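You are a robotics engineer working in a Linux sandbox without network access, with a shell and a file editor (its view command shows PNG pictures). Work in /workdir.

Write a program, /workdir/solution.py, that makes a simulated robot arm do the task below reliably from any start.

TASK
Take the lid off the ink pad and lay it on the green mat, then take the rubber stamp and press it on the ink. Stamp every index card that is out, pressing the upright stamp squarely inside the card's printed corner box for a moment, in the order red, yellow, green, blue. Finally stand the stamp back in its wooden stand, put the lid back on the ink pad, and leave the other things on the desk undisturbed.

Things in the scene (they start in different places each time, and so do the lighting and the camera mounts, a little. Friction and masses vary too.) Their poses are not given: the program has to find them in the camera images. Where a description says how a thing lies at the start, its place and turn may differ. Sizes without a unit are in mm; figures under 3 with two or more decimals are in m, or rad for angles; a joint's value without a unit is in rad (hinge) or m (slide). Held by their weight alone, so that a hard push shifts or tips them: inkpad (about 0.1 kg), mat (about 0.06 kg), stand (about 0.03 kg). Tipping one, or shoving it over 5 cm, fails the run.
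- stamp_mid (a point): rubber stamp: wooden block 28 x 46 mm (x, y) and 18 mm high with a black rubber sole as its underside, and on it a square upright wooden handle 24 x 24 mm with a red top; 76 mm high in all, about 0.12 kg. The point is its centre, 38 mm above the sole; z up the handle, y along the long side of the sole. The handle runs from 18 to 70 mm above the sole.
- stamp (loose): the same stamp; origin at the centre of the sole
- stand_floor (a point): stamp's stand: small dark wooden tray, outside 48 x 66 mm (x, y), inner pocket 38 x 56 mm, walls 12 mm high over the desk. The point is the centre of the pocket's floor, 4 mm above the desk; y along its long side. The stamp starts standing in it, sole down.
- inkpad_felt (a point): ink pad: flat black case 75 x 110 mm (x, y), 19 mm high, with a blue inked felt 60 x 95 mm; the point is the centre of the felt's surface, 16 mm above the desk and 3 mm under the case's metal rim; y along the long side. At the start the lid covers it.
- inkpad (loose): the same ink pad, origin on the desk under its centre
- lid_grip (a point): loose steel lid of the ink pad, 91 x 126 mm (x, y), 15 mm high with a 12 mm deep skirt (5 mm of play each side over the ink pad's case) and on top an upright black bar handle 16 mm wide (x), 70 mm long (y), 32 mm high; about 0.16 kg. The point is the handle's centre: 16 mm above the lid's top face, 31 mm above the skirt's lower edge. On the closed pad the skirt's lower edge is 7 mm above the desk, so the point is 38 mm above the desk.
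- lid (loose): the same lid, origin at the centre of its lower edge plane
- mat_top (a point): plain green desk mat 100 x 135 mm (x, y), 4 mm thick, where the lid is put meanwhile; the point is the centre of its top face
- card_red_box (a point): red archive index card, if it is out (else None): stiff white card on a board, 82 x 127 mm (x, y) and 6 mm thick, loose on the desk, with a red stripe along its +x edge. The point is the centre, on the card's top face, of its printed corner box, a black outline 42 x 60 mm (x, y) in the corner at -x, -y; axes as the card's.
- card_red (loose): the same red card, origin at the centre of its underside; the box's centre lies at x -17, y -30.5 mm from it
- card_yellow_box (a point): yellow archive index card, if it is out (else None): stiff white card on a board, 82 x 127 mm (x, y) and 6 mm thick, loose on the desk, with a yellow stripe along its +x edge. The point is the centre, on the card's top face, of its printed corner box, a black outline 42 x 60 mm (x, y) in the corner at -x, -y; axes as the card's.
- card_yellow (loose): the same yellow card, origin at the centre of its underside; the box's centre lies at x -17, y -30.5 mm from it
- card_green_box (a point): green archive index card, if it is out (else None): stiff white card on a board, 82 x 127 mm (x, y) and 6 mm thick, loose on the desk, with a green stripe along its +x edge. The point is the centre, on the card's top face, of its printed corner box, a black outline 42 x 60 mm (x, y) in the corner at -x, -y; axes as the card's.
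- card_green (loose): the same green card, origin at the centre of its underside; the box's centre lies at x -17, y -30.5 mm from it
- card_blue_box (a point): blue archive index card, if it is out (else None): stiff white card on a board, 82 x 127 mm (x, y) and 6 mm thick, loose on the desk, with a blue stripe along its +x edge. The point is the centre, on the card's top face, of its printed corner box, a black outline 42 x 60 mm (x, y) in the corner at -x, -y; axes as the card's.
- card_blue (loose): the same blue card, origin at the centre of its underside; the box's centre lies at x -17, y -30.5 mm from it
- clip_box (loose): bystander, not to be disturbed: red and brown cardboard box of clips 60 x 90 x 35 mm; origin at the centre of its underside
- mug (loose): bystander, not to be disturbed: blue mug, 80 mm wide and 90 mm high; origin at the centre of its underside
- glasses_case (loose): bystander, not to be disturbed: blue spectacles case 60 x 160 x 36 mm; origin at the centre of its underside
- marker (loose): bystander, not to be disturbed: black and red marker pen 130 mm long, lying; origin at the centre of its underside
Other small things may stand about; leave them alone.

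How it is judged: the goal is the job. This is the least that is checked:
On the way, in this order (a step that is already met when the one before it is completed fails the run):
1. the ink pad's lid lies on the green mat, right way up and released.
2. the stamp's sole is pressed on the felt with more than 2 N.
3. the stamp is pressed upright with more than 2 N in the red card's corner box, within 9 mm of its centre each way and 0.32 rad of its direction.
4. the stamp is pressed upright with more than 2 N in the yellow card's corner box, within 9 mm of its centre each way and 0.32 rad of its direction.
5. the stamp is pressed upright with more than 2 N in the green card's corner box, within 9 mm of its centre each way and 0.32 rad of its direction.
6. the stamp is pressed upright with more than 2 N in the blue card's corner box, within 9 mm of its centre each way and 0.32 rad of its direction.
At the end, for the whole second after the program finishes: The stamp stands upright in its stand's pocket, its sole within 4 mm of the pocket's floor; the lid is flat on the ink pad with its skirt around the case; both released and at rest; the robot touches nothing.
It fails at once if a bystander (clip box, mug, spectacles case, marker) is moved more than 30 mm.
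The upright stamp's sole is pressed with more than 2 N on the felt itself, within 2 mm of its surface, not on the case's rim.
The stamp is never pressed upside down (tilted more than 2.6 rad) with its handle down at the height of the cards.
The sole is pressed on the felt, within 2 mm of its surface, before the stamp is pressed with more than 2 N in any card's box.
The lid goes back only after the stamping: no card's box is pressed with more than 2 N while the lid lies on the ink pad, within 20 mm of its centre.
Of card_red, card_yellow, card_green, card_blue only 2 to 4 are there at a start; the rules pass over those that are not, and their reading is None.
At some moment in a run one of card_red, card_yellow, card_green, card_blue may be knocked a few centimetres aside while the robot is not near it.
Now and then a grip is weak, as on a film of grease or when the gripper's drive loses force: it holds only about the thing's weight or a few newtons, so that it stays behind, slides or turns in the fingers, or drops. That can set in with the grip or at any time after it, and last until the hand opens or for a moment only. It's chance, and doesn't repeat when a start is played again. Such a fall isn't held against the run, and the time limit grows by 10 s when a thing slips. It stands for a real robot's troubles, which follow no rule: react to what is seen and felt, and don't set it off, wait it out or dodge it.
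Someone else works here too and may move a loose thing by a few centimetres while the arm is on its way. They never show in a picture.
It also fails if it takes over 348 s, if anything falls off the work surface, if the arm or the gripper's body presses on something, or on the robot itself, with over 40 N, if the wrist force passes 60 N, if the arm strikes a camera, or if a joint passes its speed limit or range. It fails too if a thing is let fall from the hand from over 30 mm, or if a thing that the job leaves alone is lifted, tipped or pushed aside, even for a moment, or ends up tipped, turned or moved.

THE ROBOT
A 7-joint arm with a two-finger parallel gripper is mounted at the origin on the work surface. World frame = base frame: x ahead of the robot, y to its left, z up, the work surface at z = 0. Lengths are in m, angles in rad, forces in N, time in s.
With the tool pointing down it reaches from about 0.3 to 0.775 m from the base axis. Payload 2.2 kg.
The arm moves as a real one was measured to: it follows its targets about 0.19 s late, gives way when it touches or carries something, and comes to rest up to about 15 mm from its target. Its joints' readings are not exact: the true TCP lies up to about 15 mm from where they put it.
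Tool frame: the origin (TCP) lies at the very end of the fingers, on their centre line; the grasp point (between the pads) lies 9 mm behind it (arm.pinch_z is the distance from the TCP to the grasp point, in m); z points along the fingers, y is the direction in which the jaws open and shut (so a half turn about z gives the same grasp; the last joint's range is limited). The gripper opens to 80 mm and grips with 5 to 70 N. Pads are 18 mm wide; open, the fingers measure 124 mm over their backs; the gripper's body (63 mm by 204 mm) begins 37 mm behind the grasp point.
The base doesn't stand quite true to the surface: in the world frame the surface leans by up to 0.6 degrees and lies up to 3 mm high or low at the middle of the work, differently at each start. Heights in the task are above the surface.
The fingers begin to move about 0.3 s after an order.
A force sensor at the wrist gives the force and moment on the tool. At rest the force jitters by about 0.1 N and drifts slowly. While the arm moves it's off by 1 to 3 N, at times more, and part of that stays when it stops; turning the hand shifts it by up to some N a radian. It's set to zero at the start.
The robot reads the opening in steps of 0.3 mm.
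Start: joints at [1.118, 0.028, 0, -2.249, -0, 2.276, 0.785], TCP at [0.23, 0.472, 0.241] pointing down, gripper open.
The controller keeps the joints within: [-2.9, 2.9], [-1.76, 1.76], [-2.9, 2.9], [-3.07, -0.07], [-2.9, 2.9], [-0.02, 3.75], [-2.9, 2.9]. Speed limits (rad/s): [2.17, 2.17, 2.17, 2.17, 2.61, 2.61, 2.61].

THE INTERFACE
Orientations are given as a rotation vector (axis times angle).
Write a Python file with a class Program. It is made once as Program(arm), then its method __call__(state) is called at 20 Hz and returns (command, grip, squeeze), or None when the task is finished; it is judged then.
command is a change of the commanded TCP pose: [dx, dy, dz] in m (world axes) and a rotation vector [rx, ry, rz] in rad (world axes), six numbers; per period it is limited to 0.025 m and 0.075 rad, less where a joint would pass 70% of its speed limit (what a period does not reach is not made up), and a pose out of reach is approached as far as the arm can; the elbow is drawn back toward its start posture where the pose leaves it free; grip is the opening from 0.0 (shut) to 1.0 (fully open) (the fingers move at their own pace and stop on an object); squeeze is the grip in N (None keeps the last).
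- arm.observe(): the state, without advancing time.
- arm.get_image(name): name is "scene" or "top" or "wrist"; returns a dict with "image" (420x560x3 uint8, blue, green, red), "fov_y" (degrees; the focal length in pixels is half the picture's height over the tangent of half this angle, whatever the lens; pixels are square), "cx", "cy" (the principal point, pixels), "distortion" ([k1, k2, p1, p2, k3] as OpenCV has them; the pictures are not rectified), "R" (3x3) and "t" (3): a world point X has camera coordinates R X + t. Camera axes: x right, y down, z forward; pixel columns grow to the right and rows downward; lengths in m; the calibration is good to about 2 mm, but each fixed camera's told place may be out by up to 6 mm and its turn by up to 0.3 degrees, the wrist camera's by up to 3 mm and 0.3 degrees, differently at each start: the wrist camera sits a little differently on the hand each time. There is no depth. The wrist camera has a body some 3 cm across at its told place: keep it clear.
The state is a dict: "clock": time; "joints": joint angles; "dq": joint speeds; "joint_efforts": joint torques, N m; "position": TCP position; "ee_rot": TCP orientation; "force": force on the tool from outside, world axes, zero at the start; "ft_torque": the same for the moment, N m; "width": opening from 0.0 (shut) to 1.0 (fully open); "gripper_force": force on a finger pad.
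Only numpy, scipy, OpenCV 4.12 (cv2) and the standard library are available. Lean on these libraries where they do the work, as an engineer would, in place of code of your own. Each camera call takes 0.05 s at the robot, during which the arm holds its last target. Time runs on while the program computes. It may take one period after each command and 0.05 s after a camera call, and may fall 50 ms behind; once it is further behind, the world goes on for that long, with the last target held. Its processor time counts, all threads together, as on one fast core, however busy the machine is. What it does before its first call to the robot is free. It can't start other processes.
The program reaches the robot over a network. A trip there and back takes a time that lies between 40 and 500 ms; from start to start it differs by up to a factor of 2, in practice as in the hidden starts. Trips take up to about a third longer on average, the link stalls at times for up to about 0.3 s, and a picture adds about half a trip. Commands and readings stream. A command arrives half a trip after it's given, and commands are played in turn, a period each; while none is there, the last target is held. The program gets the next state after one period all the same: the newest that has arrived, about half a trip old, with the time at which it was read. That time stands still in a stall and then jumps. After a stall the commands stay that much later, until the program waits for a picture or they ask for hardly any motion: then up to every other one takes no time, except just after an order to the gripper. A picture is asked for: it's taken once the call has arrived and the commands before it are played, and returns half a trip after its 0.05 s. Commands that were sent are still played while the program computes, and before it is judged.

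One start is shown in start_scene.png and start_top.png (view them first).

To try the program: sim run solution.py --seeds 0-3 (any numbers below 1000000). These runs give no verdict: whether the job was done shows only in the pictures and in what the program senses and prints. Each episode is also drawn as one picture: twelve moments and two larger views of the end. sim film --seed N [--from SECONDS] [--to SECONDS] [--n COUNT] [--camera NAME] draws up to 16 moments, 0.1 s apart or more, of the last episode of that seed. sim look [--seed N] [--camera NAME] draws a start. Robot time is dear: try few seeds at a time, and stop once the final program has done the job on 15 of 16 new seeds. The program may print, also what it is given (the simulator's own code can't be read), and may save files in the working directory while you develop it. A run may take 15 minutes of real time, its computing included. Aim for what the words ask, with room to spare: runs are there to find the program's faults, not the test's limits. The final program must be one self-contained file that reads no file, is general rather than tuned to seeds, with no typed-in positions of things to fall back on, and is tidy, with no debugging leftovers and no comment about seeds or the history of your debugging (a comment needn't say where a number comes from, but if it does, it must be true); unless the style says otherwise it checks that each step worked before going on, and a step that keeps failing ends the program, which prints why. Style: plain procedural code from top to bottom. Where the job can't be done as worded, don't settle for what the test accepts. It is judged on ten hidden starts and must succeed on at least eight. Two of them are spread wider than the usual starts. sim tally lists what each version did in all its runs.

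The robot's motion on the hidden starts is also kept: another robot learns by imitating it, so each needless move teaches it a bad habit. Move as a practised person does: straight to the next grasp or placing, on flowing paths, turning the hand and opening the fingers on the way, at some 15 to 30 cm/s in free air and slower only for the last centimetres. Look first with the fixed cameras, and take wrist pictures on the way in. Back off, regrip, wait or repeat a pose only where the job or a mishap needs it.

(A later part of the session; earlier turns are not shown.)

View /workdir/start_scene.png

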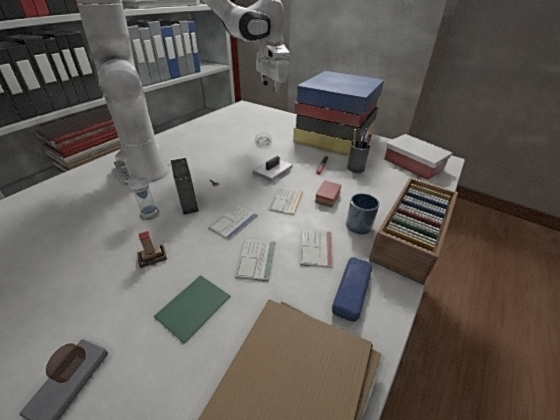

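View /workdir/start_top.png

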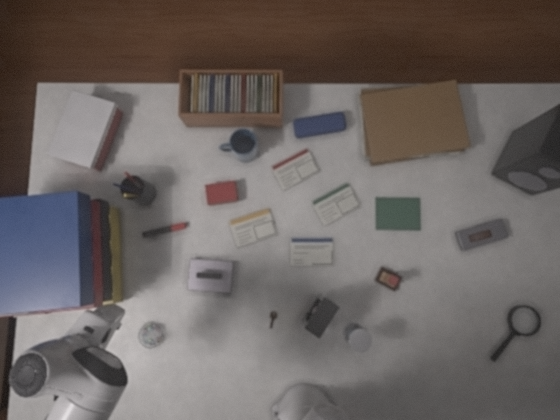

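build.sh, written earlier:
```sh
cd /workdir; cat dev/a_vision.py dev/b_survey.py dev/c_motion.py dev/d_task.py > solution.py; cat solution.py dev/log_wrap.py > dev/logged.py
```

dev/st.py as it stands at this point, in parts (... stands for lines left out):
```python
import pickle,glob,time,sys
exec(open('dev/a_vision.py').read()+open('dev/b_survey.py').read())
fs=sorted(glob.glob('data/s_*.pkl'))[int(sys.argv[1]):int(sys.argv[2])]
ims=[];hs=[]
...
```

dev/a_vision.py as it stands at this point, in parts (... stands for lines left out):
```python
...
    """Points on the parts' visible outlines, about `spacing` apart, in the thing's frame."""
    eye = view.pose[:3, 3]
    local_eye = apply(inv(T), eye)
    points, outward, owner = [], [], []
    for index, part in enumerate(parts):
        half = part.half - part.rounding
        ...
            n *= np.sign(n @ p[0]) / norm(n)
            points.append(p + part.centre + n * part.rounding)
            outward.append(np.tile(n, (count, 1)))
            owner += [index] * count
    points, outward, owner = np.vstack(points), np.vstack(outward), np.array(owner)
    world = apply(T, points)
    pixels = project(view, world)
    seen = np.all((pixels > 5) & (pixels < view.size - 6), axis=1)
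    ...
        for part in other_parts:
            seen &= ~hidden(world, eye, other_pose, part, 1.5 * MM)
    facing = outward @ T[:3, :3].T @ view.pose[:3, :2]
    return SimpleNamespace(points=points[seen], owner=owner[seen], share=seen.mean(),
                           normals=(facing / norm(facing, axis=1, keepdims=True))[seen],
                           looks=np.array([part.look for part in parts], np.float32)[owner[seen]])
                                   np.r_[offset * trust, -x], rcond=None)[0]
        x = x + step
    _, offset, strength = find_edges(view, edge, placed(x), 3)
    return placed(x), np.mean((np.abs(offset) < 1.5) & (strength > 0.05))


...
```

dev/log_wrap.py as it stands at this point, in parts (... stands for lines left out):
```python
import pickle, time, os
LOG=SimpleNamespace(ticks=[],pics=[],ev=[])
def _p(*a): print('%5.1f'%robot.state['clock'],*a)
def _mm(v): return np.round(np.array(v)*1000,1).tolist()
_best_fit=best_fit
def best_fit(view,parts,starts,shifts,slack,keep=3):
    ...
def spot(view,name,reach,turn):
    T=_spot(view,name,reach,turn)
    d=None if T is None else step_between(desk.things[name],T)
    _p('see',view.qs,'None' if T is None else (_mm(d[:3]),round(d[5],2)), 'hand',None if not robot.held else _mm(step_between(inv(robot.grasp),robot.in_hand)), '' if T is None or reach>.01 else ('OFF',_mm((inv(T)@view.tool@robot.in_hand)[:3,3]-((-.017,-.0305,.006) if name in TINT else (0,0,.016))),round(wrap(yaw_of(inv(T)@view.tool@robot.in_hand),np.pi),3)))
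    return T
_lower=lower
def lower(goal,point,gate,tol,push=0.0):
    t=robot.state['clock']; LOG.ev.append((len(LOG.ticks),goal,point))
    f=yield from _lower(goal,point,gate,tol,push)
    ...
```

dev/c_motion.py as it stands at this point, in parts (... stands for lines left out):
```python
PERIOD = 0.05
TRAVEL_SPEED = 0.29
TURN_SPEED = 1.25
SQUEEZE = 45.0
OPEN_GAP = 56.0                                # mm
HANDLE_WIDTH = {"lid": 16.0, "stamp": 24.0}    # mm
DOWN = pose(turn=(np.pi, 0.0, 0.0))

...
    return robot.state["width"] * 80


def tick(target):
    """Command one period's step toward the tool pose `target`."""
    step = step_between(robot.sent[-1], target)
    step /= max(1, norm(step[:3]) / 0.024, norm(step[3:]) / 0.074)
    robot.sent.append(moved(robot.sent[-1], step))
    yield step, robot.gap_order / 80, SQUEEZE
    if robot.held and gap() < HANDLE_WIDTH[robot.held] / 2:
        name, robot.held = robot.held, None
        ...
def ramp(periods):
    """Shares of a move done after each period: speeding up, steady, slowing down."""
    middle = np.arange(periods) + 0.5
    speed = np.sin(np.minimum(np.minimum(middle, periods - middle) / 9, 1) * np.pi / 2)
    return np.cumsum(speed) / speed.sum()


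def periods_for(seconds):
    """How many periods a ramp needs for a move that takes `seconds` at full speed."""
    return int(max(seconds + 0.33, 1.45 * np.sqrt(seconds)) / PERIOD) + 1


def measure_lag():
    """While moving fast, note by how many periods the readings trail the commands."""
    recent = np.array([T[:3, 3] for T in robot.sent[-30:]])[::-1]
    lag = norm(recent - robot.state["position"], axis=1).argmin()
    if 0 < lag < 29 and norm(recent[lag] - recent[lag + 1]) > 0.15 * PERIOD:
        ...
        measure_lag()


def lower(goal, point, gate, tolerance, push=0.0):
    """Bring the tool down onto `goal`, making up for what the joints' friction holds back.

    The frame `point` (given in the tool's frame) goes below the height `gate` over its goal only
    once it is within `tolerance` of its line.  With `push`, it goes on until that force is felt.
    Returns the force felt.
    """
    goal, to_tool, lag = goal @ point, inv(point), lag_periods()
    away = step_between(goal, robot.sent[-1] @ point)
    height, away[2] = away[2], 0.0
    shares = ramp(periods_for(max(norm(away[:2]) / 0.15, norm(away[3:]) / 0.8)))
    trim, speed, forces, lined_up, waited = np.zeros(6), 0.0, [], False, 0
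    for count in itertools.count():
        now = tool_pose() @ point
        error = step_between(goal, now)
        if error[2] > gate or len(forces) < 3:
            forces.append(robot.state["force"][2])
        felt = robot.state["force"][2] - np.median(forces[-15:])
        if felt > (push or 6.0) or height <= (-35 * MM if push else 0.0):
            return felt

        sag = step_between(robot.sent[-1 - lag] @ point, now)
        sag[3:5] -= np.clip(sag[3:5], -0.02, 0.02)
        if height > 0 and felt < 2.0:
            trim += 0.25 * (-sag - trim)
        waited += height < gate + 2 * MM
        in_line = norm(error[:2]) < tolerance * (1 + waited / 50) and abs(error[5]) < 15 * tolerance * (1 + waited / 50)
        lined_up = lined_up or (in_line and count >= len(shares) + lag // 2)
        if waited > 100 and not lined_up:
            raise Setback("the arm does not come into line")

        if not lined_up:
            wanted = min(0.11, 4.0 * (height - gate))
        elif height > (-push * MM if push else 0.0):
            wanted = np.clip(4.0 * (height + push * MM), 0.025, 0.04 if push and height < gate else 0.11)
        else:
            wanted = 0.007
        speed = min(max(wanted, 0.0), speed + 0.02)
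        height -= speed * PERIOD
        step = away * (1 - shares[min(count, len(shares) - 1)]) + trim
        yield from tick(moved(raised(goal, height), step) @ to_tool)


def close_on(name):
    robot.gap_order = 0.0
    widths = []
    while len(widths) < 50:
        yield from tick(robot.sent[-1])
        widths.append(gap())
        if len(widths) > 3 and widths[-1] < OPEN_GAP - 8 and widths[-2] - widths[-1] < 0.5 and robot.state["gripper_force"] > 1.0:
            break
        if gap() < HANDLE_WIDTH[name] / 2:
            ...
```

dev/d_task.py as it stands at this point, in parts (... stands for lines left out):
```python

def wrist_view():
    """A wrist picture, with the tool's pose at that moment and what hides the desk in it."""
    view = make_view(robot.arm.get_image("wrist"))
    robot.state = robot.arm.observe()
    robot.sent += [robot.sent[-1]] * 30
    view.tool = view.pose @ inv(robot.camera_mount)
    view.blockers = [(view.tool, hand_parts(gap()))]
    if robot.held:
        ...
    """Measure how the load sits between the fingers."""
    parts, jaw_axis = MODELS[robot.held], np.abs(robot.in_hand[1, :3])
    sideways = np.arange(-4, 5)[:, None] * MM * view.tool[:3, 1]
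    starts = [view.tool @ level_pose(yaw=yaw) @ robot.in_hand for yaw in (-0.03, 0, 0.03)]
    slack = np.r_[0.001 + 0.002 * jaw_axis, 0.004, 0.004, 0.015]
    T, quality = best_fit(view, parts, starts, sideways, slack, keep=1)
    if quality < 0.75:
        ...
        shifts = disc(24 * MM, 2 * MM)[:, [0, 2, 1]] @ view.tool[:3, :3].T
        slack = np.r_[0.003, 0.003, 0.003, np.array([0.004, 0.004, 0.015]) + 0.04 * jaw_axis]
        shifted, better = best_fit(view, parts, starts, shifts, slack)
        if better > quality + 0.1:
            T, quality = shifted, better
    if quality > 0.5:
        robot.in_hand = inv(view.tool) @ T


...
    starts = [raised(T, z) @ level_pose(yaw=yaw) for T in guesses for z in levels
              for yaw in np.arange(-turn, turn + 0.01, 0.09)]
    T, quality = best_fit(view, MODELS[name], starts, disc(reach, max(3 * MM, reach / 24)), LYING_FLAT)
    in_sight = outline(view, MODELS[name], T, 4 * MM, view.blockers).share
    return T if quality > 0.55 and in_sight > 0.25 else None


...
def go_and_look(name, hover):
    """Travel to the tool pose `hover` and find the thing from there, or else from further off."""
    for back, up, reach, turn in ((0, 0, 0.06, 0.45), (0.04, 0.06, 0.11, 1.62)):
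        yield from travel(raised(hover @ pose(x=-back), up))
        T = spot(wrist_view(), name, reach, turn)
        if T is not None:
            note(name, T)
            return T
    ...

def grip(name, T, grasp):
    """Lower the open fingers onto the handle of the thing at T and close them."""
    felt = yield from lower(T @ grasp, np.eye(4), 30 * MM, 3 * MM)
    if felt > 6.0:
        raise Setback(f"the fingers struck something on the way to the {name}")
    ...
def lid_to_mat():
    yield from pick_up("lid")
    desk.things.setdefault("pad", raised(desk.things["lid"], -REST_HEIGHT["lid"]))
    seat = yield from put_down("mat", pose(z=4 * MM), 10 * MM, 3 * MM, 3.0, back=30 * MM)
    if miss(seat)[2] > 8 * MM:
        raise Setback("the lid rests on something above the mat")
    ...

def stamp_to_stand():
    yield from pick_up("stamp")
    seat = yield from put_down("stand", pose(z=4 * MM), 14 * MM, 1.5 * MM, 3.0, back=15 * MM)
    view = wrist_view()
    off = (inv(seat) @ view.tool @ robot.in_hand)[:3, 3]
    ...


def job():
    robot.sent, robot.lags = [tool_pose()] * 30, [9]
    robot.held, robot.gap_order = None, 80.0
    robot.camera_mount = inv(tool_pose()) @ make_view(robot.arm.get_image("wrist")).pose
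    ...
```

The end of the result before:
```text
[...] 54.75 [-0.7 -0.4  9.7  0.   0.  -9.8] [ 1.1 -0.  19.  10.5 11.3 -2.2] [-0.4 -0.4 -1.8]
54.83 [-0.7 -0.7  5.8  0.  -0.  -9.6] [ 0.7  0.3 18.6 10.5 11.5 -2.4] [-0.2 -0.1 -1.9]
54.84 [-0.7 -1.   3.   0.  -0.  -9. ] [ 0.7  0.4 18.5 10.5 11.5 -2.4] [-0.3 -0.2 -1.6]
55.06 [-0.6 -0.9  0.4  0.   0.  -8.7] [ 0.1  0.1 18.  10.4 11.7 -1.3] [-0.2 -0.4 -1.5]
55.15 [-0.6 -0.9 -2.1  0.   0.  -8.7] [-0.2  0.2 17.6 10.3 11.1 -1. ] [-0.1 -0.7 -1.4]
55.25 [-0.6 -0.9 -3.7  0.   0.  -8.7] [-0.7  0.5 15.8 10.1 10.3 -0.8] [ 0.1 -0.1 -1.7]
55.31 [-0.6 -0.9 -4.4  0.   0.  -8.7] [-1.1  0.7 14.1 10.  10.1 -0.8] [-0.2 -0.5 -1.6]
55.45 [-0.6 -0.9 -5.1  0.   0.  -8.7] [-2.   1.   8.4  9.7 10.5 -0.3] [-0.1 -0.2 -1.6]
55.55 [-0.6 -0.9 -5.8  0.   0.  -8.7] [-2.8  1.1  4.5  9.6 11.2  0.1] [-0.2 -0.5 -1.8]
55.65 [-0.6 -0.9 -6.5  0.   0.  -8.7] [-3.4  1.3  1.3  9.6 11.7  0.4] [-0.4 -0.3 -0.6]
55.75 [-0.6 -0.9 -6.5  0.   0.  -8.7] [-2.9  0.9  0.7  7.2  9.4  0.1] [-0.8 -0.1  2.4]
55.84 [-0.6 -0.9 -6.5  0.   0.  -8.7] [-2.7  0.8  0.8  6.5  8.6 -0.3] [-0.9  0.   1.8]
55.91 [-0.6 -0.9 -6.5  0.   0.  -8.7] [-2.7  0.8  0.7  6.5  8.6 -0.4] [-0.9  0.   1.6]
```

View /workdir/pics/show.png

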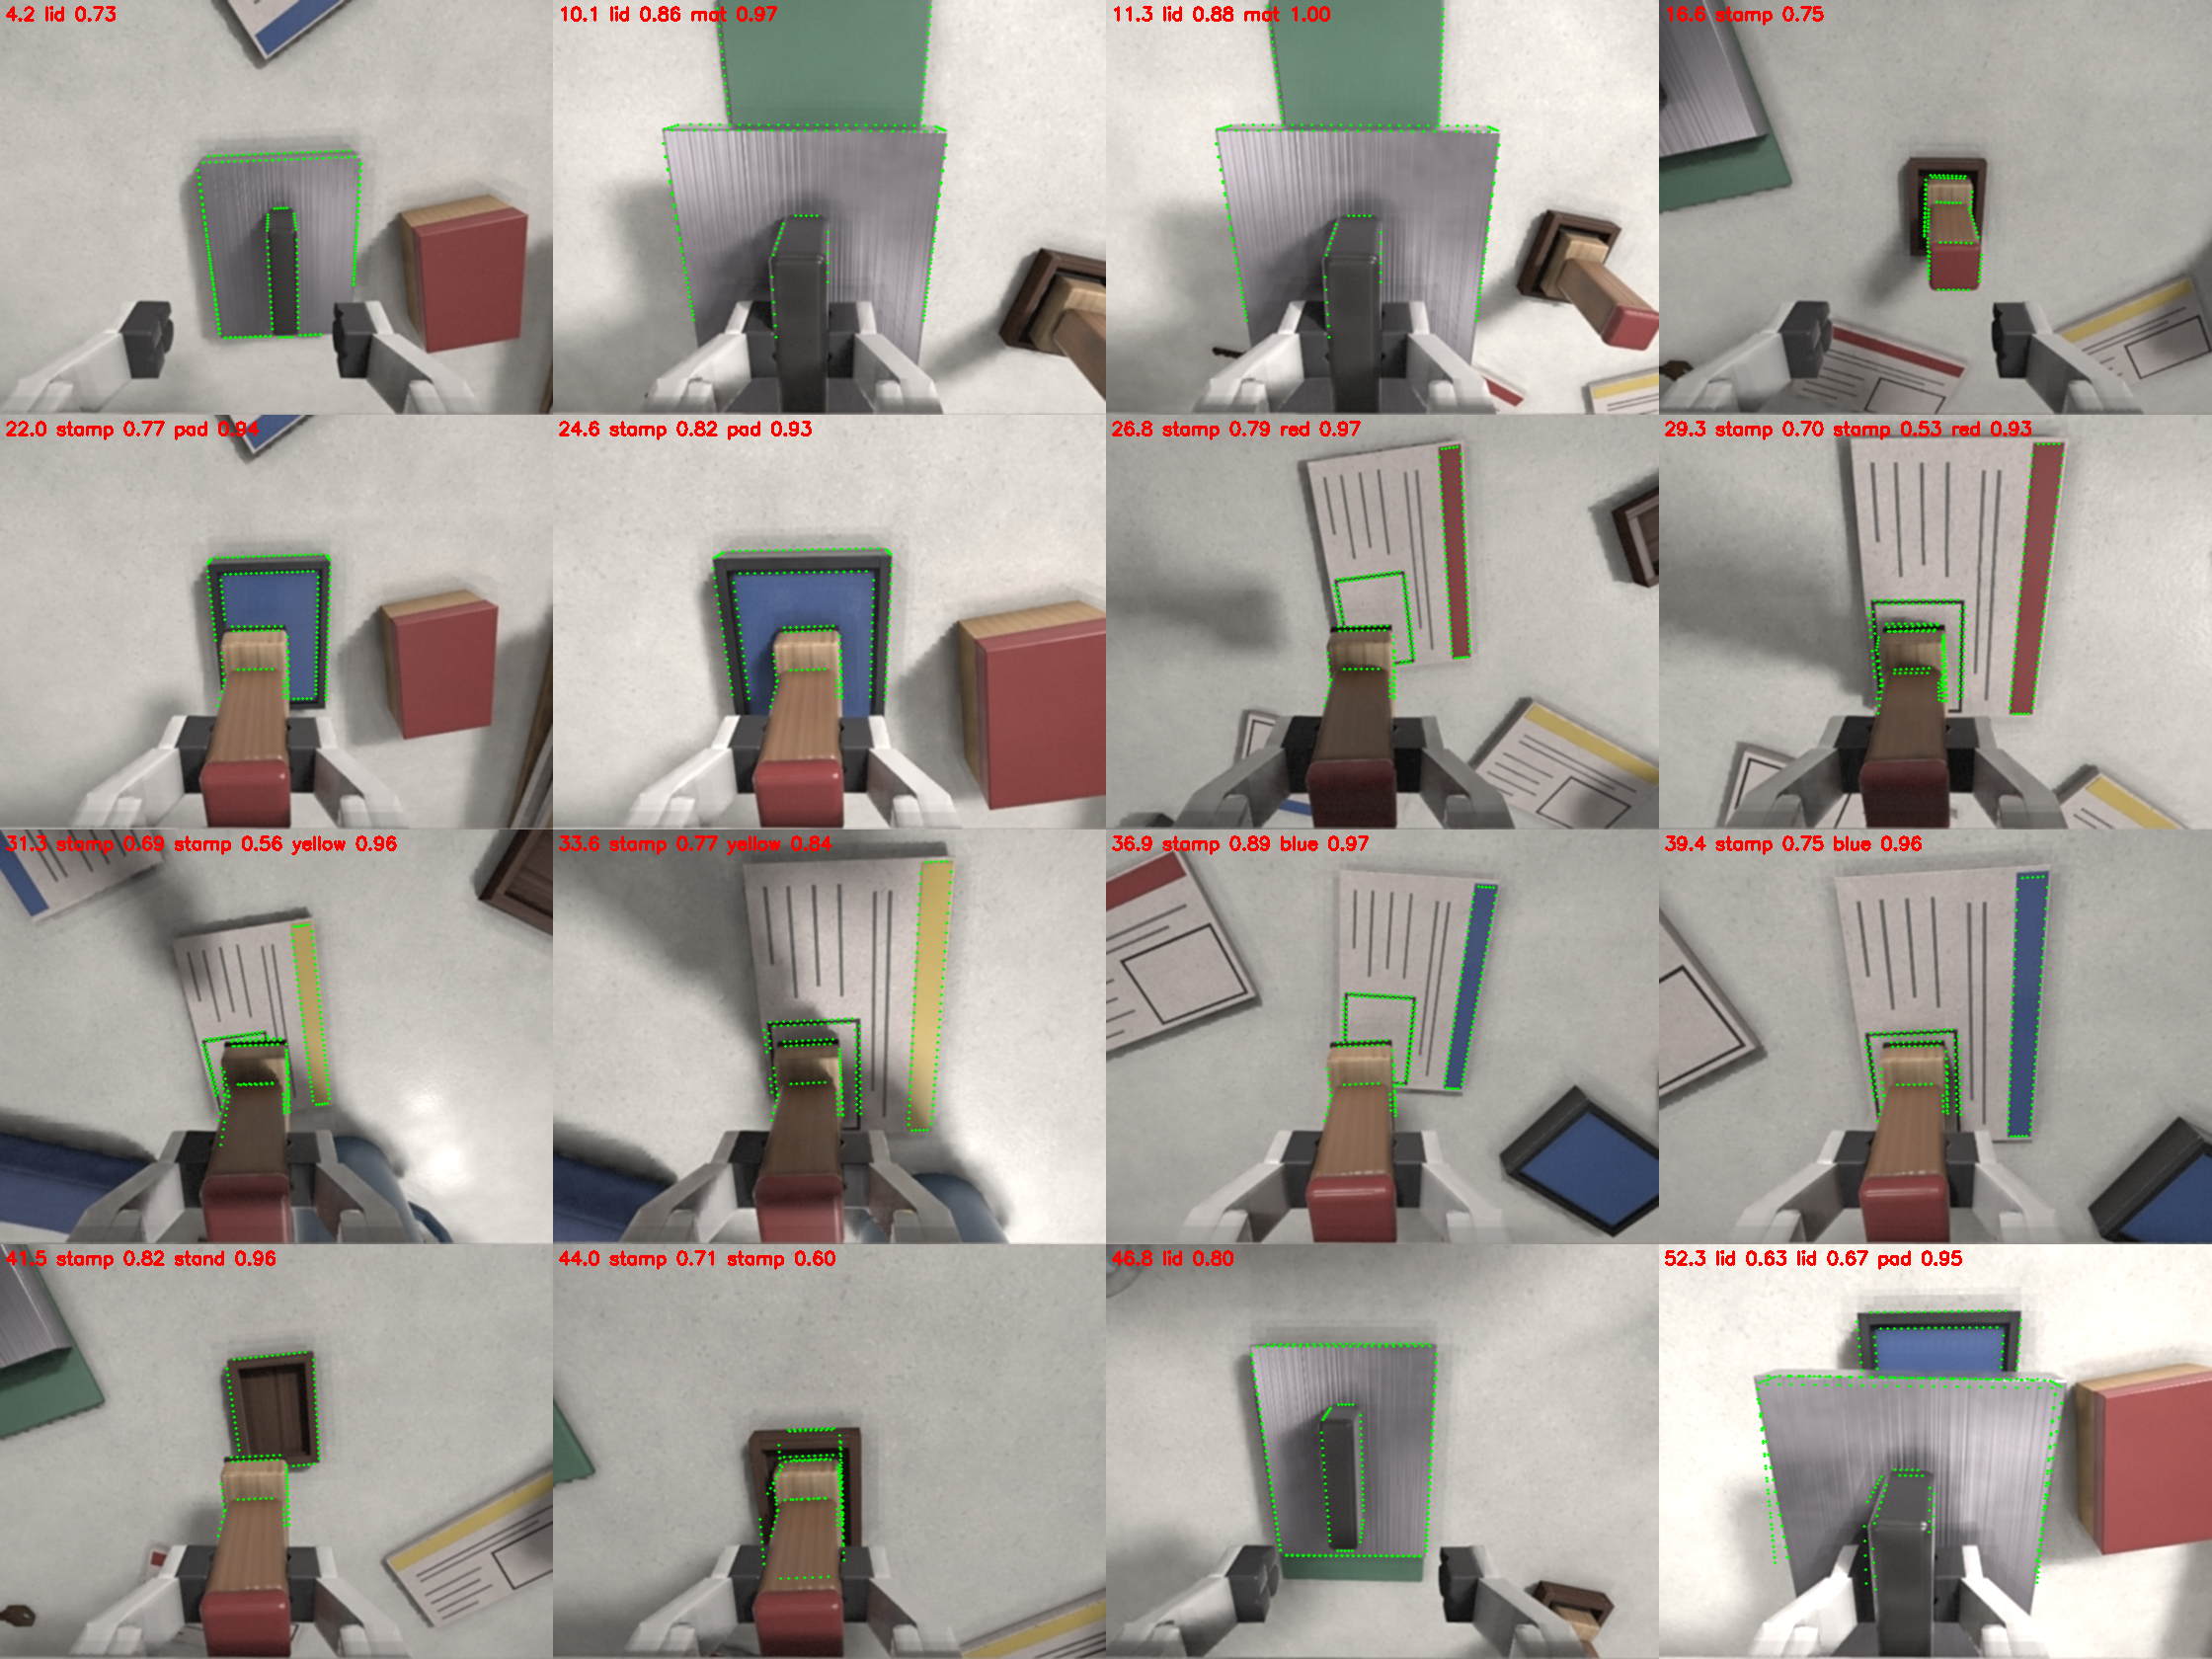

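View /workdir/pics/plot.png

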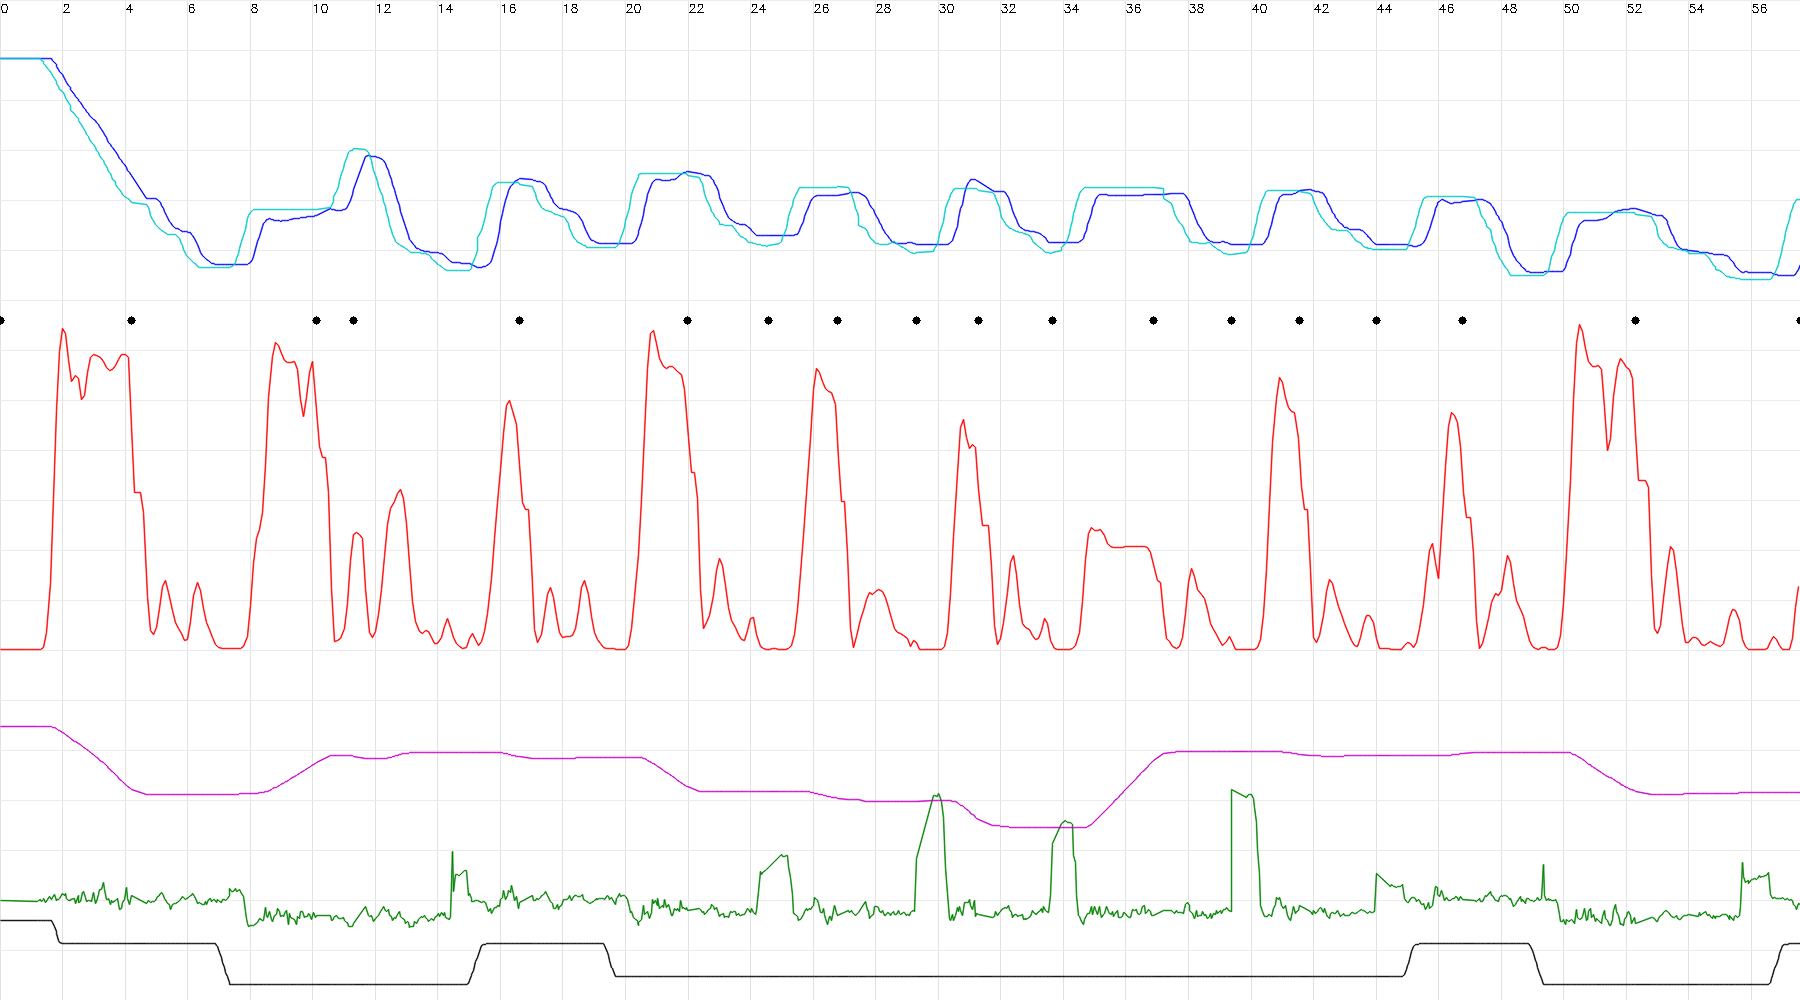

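```bash
cd /workdir; python3 - <<'E'
def edit(f,*pairs):
    s=open(f).read()
    for a,b in pairs:
        assert a in s,a
        s=s.replace(a,b)
    open(f,'w').write(s)
edit('dev/a_vision.py',
('points, outward, owner = [], [], []','points, outward, owner, axis = [], [], [], []'),
('            owner += [index] * count\n','            owner += [index] * count\n            axis += [a] * count\n'),
('owner=owner[seen], share=seen.mean(),','axis=np.array(axis)[seen],'),
('np.mean((np.abs(offset) < 1.5) & (strength > 0.05))','np.mean((np.abs(offset) < 1.5) * np.clip(strength / 0.12, 0, 1))'))
s=open('dev/c_motion.py').read()
a=s.index('def lower(');b=s.index('def close_on')
s=s[:a]+'''def lower(goal, point, gate, tolerance, push=0.0):
    """Bring the tool down onto `goal`, making up for what the joints' friction holds back.

    The frame `point` (given in the tool's frame) goes below the height `gate` over its goal only
    once it is within `tolerance` of its line.  With `push`, it goes on until that force is felt.
    Returns the force felt.
    """
    goal, to_tool, lag = goal @ point, inv(point), lag_periods()
    away = step_between(goal, robot.sent[-1] @ point)
    height, away[2] = away[2] + FRICTION_DROP, 0.0
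    shares = ramp(periods_for(max(norm(away[:2]) / 0.15, norm(away[3:]) / 0.8)))
    trim, forces = np.array([0, 0, -FRICTION_DROP, 0, 0, 0]), []
    speed, clock, lined_up, waited = 0.0, None, False, 0
    for count in itertools.count():
        now = tool_pose() @ point
        error = step_between(goal, now)
        if error[2] > gate or len(forces) < 3:
            forces.append(robot.state["force"][2])
        felt = robot.state["force"][2] - np.median(forces[-15:])
        if felt > (push or 6.0) or height <= (-35 * MM if push else 0.0):
            return felt

        # The sag behind the expected pose is trusted along those axes where little is moving.
        expected = robot.expected[-1 - lag] @ point
        sag = step_between(expected, now)
        sag[3:5] -= np.clip(sag[3:5], -0.02, 0.02)
        unrest = step_between(robot.expected[-5 - lag] @ point, expected) / ([4 * MM] * 3 + [0.03] * 3)
        if robot.state["clock"] != clock and height > 0 and felt < 2.0:
            trim += 0.25 / (1 + unrest ** 2) * (-sag - trim) * (1, 1, not lined_up and waited > lag, 1, 1, 1)
        clock = robot.state["clock"]

        waited += height < gate + 3 * MM
        allowed = tolerance * (1 + waited / 50)
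        lined_up |= count >= len(shares) + lag and norm(error[:2]) < allowed and abs(error[5]) < 15 * allowed
        if waited > 100 and not lined_up:
            raise Setback("the arm does not come into line")

        if not lined_up:
            wanted = min(0.1, 2.5 * (height - gate))
        elif height > -push * MM:
            wanted = max(2.5 * (height - gate), 0.03 if push else 0.05)
        else:
            wanted = 0.007
        speed = min(max(wanted, 0.0), 0.1, speed + 0.02)
        height -= speed * PERIOD
        step = away * (1 - shares[min(count, len(shares) - 1)]) + trim
        yield from tick(moved(raised(goal, height), step) @ to_tool)


'''+s[b:]
open('dev/c_motion.py','w').write(s)
edit('dev/c_motion.py',
('SQUEEZE = 45.0\n','SQUEEZE = 45.0\nFRICTION_DROP = 3 * MM                         # a hand going down stops about this far short\n'),
('''def tick(target):''','''def record(target):
    """Keep a period's target, and the pose at which an arm without friction would be by then."""
    robot.sent.append(target)
    robot.expected.append(moved(robot.expected[-1], 0.28 * step_between(robot.expected[-1], target)))


def tick(target):'''),
('    robot.sent.append(moved(robot.sent[-1], step))\n','    record(moved(robot.sent[-1], step))\n'),
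('for T in robot.sent[-30:]]','for T in robot.expected[-30:]]'),
('trail the commands','trail the expected pose'),
('''    speed = np.sin(np.minimum(np.minimum(middle, periods - middle) / 9, 1) * np.pi / 2)
''','''    speed = np.sin(np.minimum(middle / 9, 1) * np.pi / 2) * np.sin(np.minimum((periods - middle) / 11, 1) * np.pi / 2)
'''),
('max(seconds + 0.33, 1.45 * np.sqrt(seconds))','max(seconds + 0.36, 1.2 * np.sqrt(seconds))'),
)
edit('dev/d_task.py',
('''    view = make_view(robot.arm.get_image("wrist"))
    robot.state = robot.arm.observe()
    robot.sent += [robot.sent[-1]] * 30
''','''    asked = robot.state["clock"]
    view = make_view(robot.arm.get_image("wrist"))
    robot.state = robot.arm.observe()
    for _ in range(round((robot.state["clock"] - asked) / PERIOD) + 2):
        record(robot.sent[-1])
'''),
('''    starts = [view.tool @ level_pose(yaw=yaw) @ robot.in_hand for yaw in (-0.03, 0, 0.03)]
''','''    square = moved(inv(robot.grasp), step_between(inv(robot.grasp), robot.in_hand) * (1, 0, 1, 0, 1, 0))
    starts = [view.tool @ level_pose(yaw=yaw) @ square for yaw in (-0.03, 0, 0.03)]
'''),
('better > quality + 0.1:','better > quality + 0.15:'),
('if quality > 0.5:\n        robot.in_hand','if quality > 0.45:\n        robot.in_hand'),
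('''    in_sight = outline(view, MODELS[name], T, 4 * MM, view.blockers).share
    return T if quality > 0.55 and in_sight > 0.25 else None''','''    in_sight = np.bincount(outline(view, MODELS[name], T, 4 * MM, view.blockers).axis, minlength=2)[:2]
    return T if quality > 0.5 and in_sight.min() >= 6 else None'''),
('''        yield from travel(raised(hover @ pose(x=-back), up))
''','''        yield from travel(raised(hover @ pose(x=-back), up))
        yield from hold(0.2)
'''),
('back=30 * MM','back=20 * MM'),('back=15 * MM','back=10 * MM'),
('np.eye(4), 30 * MM, 3 * MM)','np.eye(4), 26 * MM, 4 * MM)'),
('robot.sent, robot.lags = [tool_pose()] * 30, [9]','robot.sent, robot.expected, robot.lags = [tool_pose()] * 40, [tool_pose()] * 40, [6]'),
)
edit('dev/log_wrap.py',('round(d[5],2)','round(float(d[5]),2)'),("round(wrap(yaw_of(inv(T)@view.tool@robot.in_hand),np.pi),3)","round(float(wrap(yaw_of(inv(T)@view.tool@robot.in_hand),np.pi)),3)"),
("def _mm(v): return np.round(np.array(v)*1000,1).tolist()","def _mm(v): return ' '.join(['%.1f'%(x*1000) for x in v[:3]]+['%.0f'%(x*1000) for x in v[3:]])"))
E
sh dev/build.sh; time sim run dev/logged.py --seeds 0-3
```

```text
seed 0: ran (55.28 s, 0.93 s of it while the program computed)
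  peaks (forces smoothed over 0.04 s; joint_speed as a share of its limit): {'wrist_N': 11.81, 'joint_speed': 0.47}; upsets: ['card_yellow knocked at 47.9 s']
  printed:
      3.5 see  lid:0.71 ('4.8 -10.3 10.6', 0.03) hand None 
      5.1   lower 1.5s lag 7 felt -0.2 -1.5 1.9 23.2 -8 9 -6
      6.2   gripped lid 15.6 -1.3 0.0 -0.3 0 7 -0 lean 0.0
      8.1 see  lid:0.74 lid:0.56 mat:0.78 ('5.4 -5.1 -4.4', 0.02) hand 0.8 2.1 -0.9 -1 6 -2 
     10.6   lower 2.5s lag 7 felt 11.9 0.6 -0.9 3.6 -13 3 9
     14.8 see  stamp:0.69 ('1.4 -9.9 -0.1', 0.03) hand None 
     16.5   lower 1.7s lag 6 felt 0.3 0.6 1.4 23.5 7 12 -4
     17.5   gripped stamp 23.6 0.7 0.0 -0.2 -0 -12 0 lean 0.0
     20.6 see  stamp:0.91 pad:0.97 ('3.2 2.3 4.8', 0.02) hand 1.0 0.6 -0.6 1 -12 8 
     23.2   lower 2.6s lag 6 felt 4.6 1.6 -0.6 -1.6 -7 10 5
     23.7 see  stamp:0.91 pad:0.85 ('0.1 1.6 -0.7', -0.0) hand 1.3 0.6 -1.1 1 -13 9 ('OFF', '2.0 -1.7 -0.4', 0.006)
     26.1 see  stamp:0.73 stamp:0.44 yellow:0.95 ('5.3 -6.4 -4.8', -0.01) hand 1.0 1.7 -1.4 0 -12 -26 
     28.8   lower 2.7s lag 6 felt 16.3 1.0 1.6 2.4 2 12 -10
     29.4 see  stamp:0.84 yellow:0.93 ('-0.5 1.1 -0.6', -0.01) hand 1.2 0.2 -1.9 -0 -11 -26 ('OFF', '-0.6 0.4 3.5', -0.002)
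     32.1 see  stamp:0.73 stamp:0.49 blue:0.95 ('4.1 -4.7 -0.6', 0.02) hand 1.3 -4.4 -1.9 1 -12 -15 
     34.6   lower 2.5s lag 6 felt 6.1 0.6 -0.9 1.5 8 10 -0
     35.0 see  stamp:0.90 blue:0.97 ('0.0 2.2 0.1', -0.0) hand 1.7 1.6 -2.1 1 -12 5 ('OFF', '-0.4 -3.0 1.6', -0.019)
     37.0 see  stamp:0.66 stamp:0.48 stand:0.98 ('1.2 -11.3 3.3', 0.08) hand 1.5 -4.4 -2.1 -0 -12 -28 
     39.9   lower 2.9s lag 7 felt 5.9 0.0 0.3 -0.8 -2 17 -1
     44.7 see  lid:0.73 ('2.7 0.7 -0.6', 0.0) hand None 
     46.4   lower 1.7s lag 6 felt 0.2 0.6 -0.1 24.0 -3 10 2
     47.5   gripped lid 15.6 0.6 0.0 -1.7 -0 0 0 lean 0.0
     49.4 see  lid:0.83 pad:0.90 ('-0.4 0.3 3.6', -0.0) hand 1.7 2.2 -0.2 -1 -2 -6 
     51.8   lower 2.3s lag 6 felt 3.2 -3.5 -2.5 -0.4 -3 12 -1
    53.8 s: done, stamped yellow, blue
    log 4947
seed 1: ran (59.85 s, 1.18 s of it while the program computed)
  peaks (forces smoothed over 0.04 s; joint_speed as a share of its limit): {'wrist_N': 8.46, 'joint_speed': 0.47}; upsets: ['card_yellow knocked at 40.0 s']
  printed:
      3.0 see  lid:0.75 ('11.5 -7.8 6.2', 0.03) hand None 
      4.5   lower 1.5s lag 5 felt 0.3 -0.9 1.0 18.9 -17 -3 4
      5.6   gripped lid 15.6 -0.6 0.0 -1.9 0 15 0 lean 0.0
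      9.2 see  lid:0.88 mat:0.81 None hand 1.1 -1.4 -1.9 3 14 4 
     10.4 see  lid:0.87 mat:0.81 ('-3.1 -20.0 -2.0', 0.01) hand 1.0 -1.3 -1.9 3 13 3 
     13.1   lower 2.7s lag 5 felt 6.9 1.4 -0.1 3.2 8 9 -7
     17.6 see  stamp:0.78 ('10.2 -13.7 -2.7', 0.06) hand None 
     19.2   lower 1.5s lag 6 felt 0.3 -0.7 -0.7 23.1 -5 14 -1
     20.1   gripped stamp 23.6 0.5 0.0 -0.1 0 8 -0 lean 0.3
     21.9 see  stamp:0.81 pad:0.75 ('0.4 0.8 3.2', -0.01) hand 1.1 -1.6 -0.3 3 9 -7 
     24.3   lower 2.4s lag 6 felt 4.9 0.1 -0.1 -2.0 -12 9 -0
     24.6 see  stamp:0.80 pad:0.97 ('1.0 0.1 0.2', -0.0) hand 1.5 -1.4 -1.0 0 11 -31 ('OFF', '-0.4 -0.9 -1.5', 0.027)
     26.7 see  stamp:0.74 stamp:0.43 red:0.98 ('8.0 -16.2 -0.8', 0.03) hand 1.6 -2.1 -0.9 1 11 -2 
     29.1   lower 2.3s lag 6 felt 5.5 -0.6 0.1 -1.3 -8 16 -3
     29.4 see  stamp:0.68 stamp:0.47 red:0.92 ('0.2 0.4 -0.9', 0.0) hand 1.5 -3.8 -0.9 0 11 -2 ('OFF', '-2.0 -0.2 -0.5', -0.008)
     31.0 see  stamp:0.74 stamp:0.58 yellow:1.00 ('9.9 -17.9 -3.4', -0.0) hand 1.3 -1.2 -0.1 -0 8 -29 
     33.3   lower 2.3s lag 6 felt 8.8 0.3 0.8 1.0 3 12 -7
     33.7 see  stamp:0.65 stamp:0.45 yellow:1.00 ('0.1 1.5 0.6', -0.0) hand 0.9 -3.6 0.1 3 6 -10 ('OFF', '2.0 0.6 0.2', -0.021)
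     35.3 see  stamp:0.87 green:0.91 ('10.7 -14.0 2.5', 0.01) hand 0.9 -1.4 0.4 3 5 -8 
     37.3   lower 2.0s lag 6 felt 7.7 -0.2 -0.2 -2.0 1 17 -2
     37.6 see  stamp:0.61 stamp:0.45 green:0.91 ('-0.1 1.0 -1.6', 0.0) hand 0.7 2.2 0.4 0 4 -1 ('OFF', '4.6 -0.6 -0.4', -0.011)
     40.2 see  stamp:0.73 stamp:0.66 stand:0.98 ('12.1 -11.9 2.4', 0.11) hand 0.8 -1.3 0.2 2 5 -7 
     42.5   lower 2.2s lag 6 felt 12.5 -2.6 -2.3 -4.3 -6 11 7
     47.4 see  lid:0.76 ('0.3 -4.0 -0.4', 0.0) hand None 
     48.9   lower 1.5s lag 5 felt 0.4 0.4 0.1 21.4 7 4 1
     49.9   gripped lid 15.6 0.8 0.0 -1.3 -0 -7 -0 lean 0.0
     53.5 see  lid:0.74 lid:0.68 pad:0.92 ('1.2 -0.6 -0.2', -0.01) hand 2.0 -1.8 0.5 2 -8 9 
     56.6   lower 3.1s lag 5 felt 4.6 -0.7 -0.4 1.8 -15 3 -7
    58.5 s: done, stamped red, yellow, green
    log 7151
seed 2: ran (72.28 s, 1.43 s of it while the program computed)
  peaks (forces smoothed over 0.04 s; joint_speed as a share of its limit): {'wrist_N': 11.46, 'joint_speed': 0.66}; upsets: ['mat was moved 19 mm at 9.0 s']
  printed:
      4.2 see  lid:0.69 ('1.5 -11.0 8.2', -0.01) hand None 
      5.6   lower 1.5s lag 6 felt 0.3 -1.7 0.6 28.4 -6 12 -5
      6.8   gripped lid 15.6 -1.5 0.0 1.0 0 7 -0 lean 0.0
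     10.1 see  lid:0.82 mat:0.64 None hand 0.3 1.7 1.6 -3 6 2 
     11.3 see  lid:0.78 mat:0.51 ('29.3 -9.2 -0.4', 1.58) hand 0.7 1.7 1.6 -3 4 0 
     14.8   lower 3.6s lag 8 felt 4.1 -0.6 1.1 3.0 10 11 19
     17.4 see  stamp:0.72 ('2.9 -11.5 -5.5', 0.03) hand None 
     19.0   lower 1.5s lag 8 felt 0.1 0.3 2.0 27.1 -9 18 -3
     20.1   gripped stamp 23.6 -0.2 0.0 -0.6 -0 18 -0 lean 0.3
     24.0 see  stamp:0.93 pad:0.90 ('3.9 0.0 4.4', 0.01) hand 0.1 2.0 -0.4 -2 18 5 
     26.4   lower 2.4s lag 7 felt 8.3 1.0 -0.6 0.5 -18 16 3
     26.9 see  stamp:0.91 pad:0.97 ('0.1 4.0 1.0', -0.0) hand 0.2 2.2 -0.4 -1 19 3 ('OFF', '3.4 -3.2 -0.5', 0.004)
     30.6 see  stamp:0.88 red:0.96 ('0.6 -9.1 -5.7', 0.01) hand -0.1 0.9 -0.0 -1 17 3 
     32.9   lower 2.4s lag 7 felt 18.0 1.3 1.2 0.7 -14 14 -0
     33.5 see  stamp:0.84 red:0.00 None hand -0.2 1.2 0.1 -1 16 3 
    33.5 s: the red has moved from under the stamp
     34.8 see  stamp:0.88 red:1.00 ('1.1 0.1 -3.3', -0.01) hand -0.2 0.8 0.1 -1 16 3 
     37.1   lower 2.4s lag 7 felt 7.0 0.2 1.1 3.8 -7 8 -0
     37.5 see  stamp:0.79 red:0.00 None hand -0.3 0.4 0.1 -1 15 3 
    37.5 s: the red has moved from under the stamp
     39.0 see  stamp:0.88 red:0.13 None hand -0.2 0.6 0.1 -1 16 3 
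     40.1 see  stamp:0.84 red:0.97 ('0.8 -0.5 -1.0', -0.01) hand 0.0 0.9 -0.0 -2 17 5 
     42.8   lower 2.7s lag 7 felt 5.7 0.3 0.5 5.0 -10 7 3
     43.1 see  stamp:0.83 red:1.00 ('1.8 3.3 1.9', -0.0) hand -0.2 0.9 0.0 -1 16 3 ('OFF', '2.7 -1.0 2.9', 0.007)
     45.2 see  stamp:0.89 yellow:1.00 ('-5.1 -12.5 4.6', 0.0) hand -0.3 0.9 0.2 -1 15 3 
     47.4   lower 2.2s lag 6 felt 7.3 1.0 -0.1 1.1 0 12 4
     47.9 see  stamp:0.90 yellow:1.00 ('-0.5 1.2 -0.2', 0.01) hand -0.4 0.9 0.2 -1 14 3 ('OFF', '0.7 -1.9 1.3', -0.008)
     50.0 see  stamp:0.85 green:0.45 None hand -0.3 2.1 0.0 -1 15 3 
     51.1 see  stamp:0.85 green:0.93 ('-2.7 -3.3 -5.1', 0.01) hand -0.4 2.1 0.0 -1 16 4 
     53.8   lower 2.6s lag 7 felt 7.4 2.4 -0.8 4.4 -2 9 3
     54.1 see  stamp:0.86 green:0.76 ('0.4 8.6 -0.1', -0.02) hand -0.5 2.0 0.1 -1 15 4 ('OFF', '-3.2 9.8 4.3', 0.022)
    54.1 s: the stamp did not stand squarely on the green
     55.4 see  stamp:0.84 green:0.60 ('9.3 -60.2 -12.1', -0.03) hand -0.3 2.1 -0.0 -1 16 3 
     57.0   lower 1.6s lag 7 felt 5.4 -0.3 3.2 16.1 3 11 8
     57.5 see  stamp:0.81 green:0.00 None hand -0.3 2.0 0.0 -1 17 3 
    57.5 s: the green has moved from under the stamp
     58.7 see  stamp:0.85 green:0.28 None hand -0.3 2.1 -0.0 -1 17 3 
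     59.8 see  stamp:0.86 green:1.00 None hand -0.3 2.0 0.0 -1 17 2 
    59.8 s: the green is not to be seen
     61.1 see  stamp:0.86 green:0.17 None hand -0.3 2.1 0.0 -1 17 3 
     62.2 see  stamp:0.86 green:1.00 ('-3.9 58.9 11.2', 0.01) hand -0.3 2.1 0.0 -1 17 3 
     64.9   lower 2.7s lag 7 felt 5.1 -0.5 -1.2 5.2 1 14 -1
     65.3 see  stamp:0.85 green:0.00 None hand -0.5 2.0 0.1 -1 16 4 
    65.3 s: the green has moved from under the stamp
     66.5 see  stamp:0.85 green:0.00 None hand -0.4 2.1 0.1 -1 17 3 
     67.8 see  stamp:0.88 green:0.93 ('3.2 -0.5 1.1', -0.03) hand -0.4 2.1 0.1 -1 17 3 
     70.5   lower 2.7s lag 7 felt 8.1 -0.5 -0.1 4.0 -1 15 -0
     70.8 see  stamp:0.85 green:0.00 None hand -0.5 2.0 0.2 -1 17 3 
    70.8 s: the green has moved from under the stamp
    70.5 s: giving up: the same step has failed five times
    log 3079
seed 3: ran (64.34 s, 1.32 s of it while the program computed)
  peaks (forces smoothed over 0.04 s; joint_speed as a share of its limit): {'wrist_N': 7.26, 'joint_speed': 0.52}; upsets: ['mat was moved 25 mm at 8.1 s', 'card_green knocked at 34.4 s']
  printed:
      3.8 see  lid:0.84 ('7.2 -2.9 5.9', 0.06) hand None 
      5.3   lower 1.6s lag 6 felt 0.1 -0.3 1.1 22.1 -2 10 -5
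      6.4   gripped lid 15.6 -0.0 0.0 -0.5 0 2 0 lean 0.0
      9.5 see  lid:0.79 mat:0.88 ('-13.1 14.3 -6.6', 0.01) hand 1.9 1.5 0.8 -2 -2 -1 
     11.3   lower 1.8s lag 6 felt 4.8 -2.5 1.3 3.1 10 9 -5
     14.2 see  stamp:0.70 ('-1.8 -6.4 8.9', 0.02) hand None 
     16.0   lower 1.7s lag 6 felt 0.1 -0.0 -0.2 29.2 8 12 2
     17.2   gripped stamp 23.6 2.0 0.0 -0.9 0 -2 0 lean 0.0
     21.0 see  stamp:0.77 pad:0.83 ('6.2 -3.6 -2.4', 0.01) hand 2.8 0.7 -0.0 0 -3 22 
     23.2   lower 2.1s lag 9 felt 4.8 0.3 -1.0 1.3 -5 11 1
     23.6 see  stamp:0.71 stamp:0.56 pad:0.75 ('-0.4 2.9 -1.4', -0.0) hand 2.7 0.7 0.8 -0 -3 -6 ('OFF', '-0.6 4.0 1.9', 0.031)
     25.5 see  stamp:0.64 stamp:0.67 yellow:0.94 ('2.0 -2.1 -5.3', 0.02) hand 2.5 1.1 0.8 0 -3 -5 
     28.0   lower 2.5s lag 9 felt 7.5 -0.9 0.5 5.3 -15 13 -1
     28.4 see  stamp:0.64 stamp:0.59 yellow:0.87 ('-0.3 2.2 2.4', 0.01) hand 2.6 1.0 1.0 0 -4 -4 ('OFF', '-1.1 -1.7 2.6', -0.005)
     30.2 see  stamp:0.68 stamp:0.46 green:0.97 ('-0.1 -1.6 -0.8', 0.02) hand 2.3 0.9 1.4 1 -4 -22 
     32.7   lower 2.4s lag 7 felt 12.8 -0.2 0.5 3.6 -9 15 0
     33.1 see  stamp:0.68 stamp:0.57 green:0.91 ('0.1 2.1 1.8', 0.01) hand 2.4 0.5 1.8 0 -4 -4 ('OFF', '-1.3 -1.7 1.4', -0.023)
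     35.6 see  stamp:0.66 stamp:0.48 stand:1.00 ('-1.7 -12.1 3.8', 0.04) hand 2.0 0.9 2.0 0 -4 -25 
     37.8   lower 2.2s lag 6 felt 7.7 0.2 0.6 9.5 -3 19 -1
    38.2 s: the stamp rests on the stand's wall
     40.9 see  stamp:0.69 stamp:0.53 stand:1.00 ('2.8 -1.2 0.9', 0.01) hand 1.9 0.8 2.3 0 -4 -25 
     43.0   lower 2.2s lag 6 felt 6.5 -3.1 0.6 8.2 11 12 5
    43.4 s: the stamp rests on the stand's wall
     45.9 see  stamp:0.71 stamp:0.53 stand:1.00 ('3.5 -1.6 0.2', 0.01) hand 1.7 0.9 2.7 0 -5 -24 
     48.4   lower 2.5s lag 6 felt 7.0 -2.4 1.2 0.2 14 12 0
     52.4 see  lid:0.81 ('-0.1 -3.2 -3.8', 0.0) hand None 
     53.9   lower 1.5s lag 6 felt -0.3 -1.2 1.7 21.3 -1 13 -2
     55.0   gripped lid 15.6 -1.1 0.0 -1.1 0 -0 -0 lean 0.0
     57.7 see  lid:0.64 lid:0.86 pad:1.00 ('-0.7 4.0 2.3', -0.0) hand 1.3 1.3 -0.2 -1 -14 -3 
     60.8   lower 3.1s lag 6 felt 6.9 -0.5 -0.1 1.8 -12 9 -10
    62.9 s: done, stamped yellow, green
    log 4132
seed 0 drawn, picture: /workdir/pics/film_68_0.png
seed 1 drawn, picture: /workdir/pics/film_68_1.png
seed 2 drawn, picture: /workdir/pics/film_68_2.png
seed 3 drawn, picture: /workdir/pics/film_68_3.png
4 run

real	1m43.088s
user	0m0.030s
sys	0m0.009s
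```

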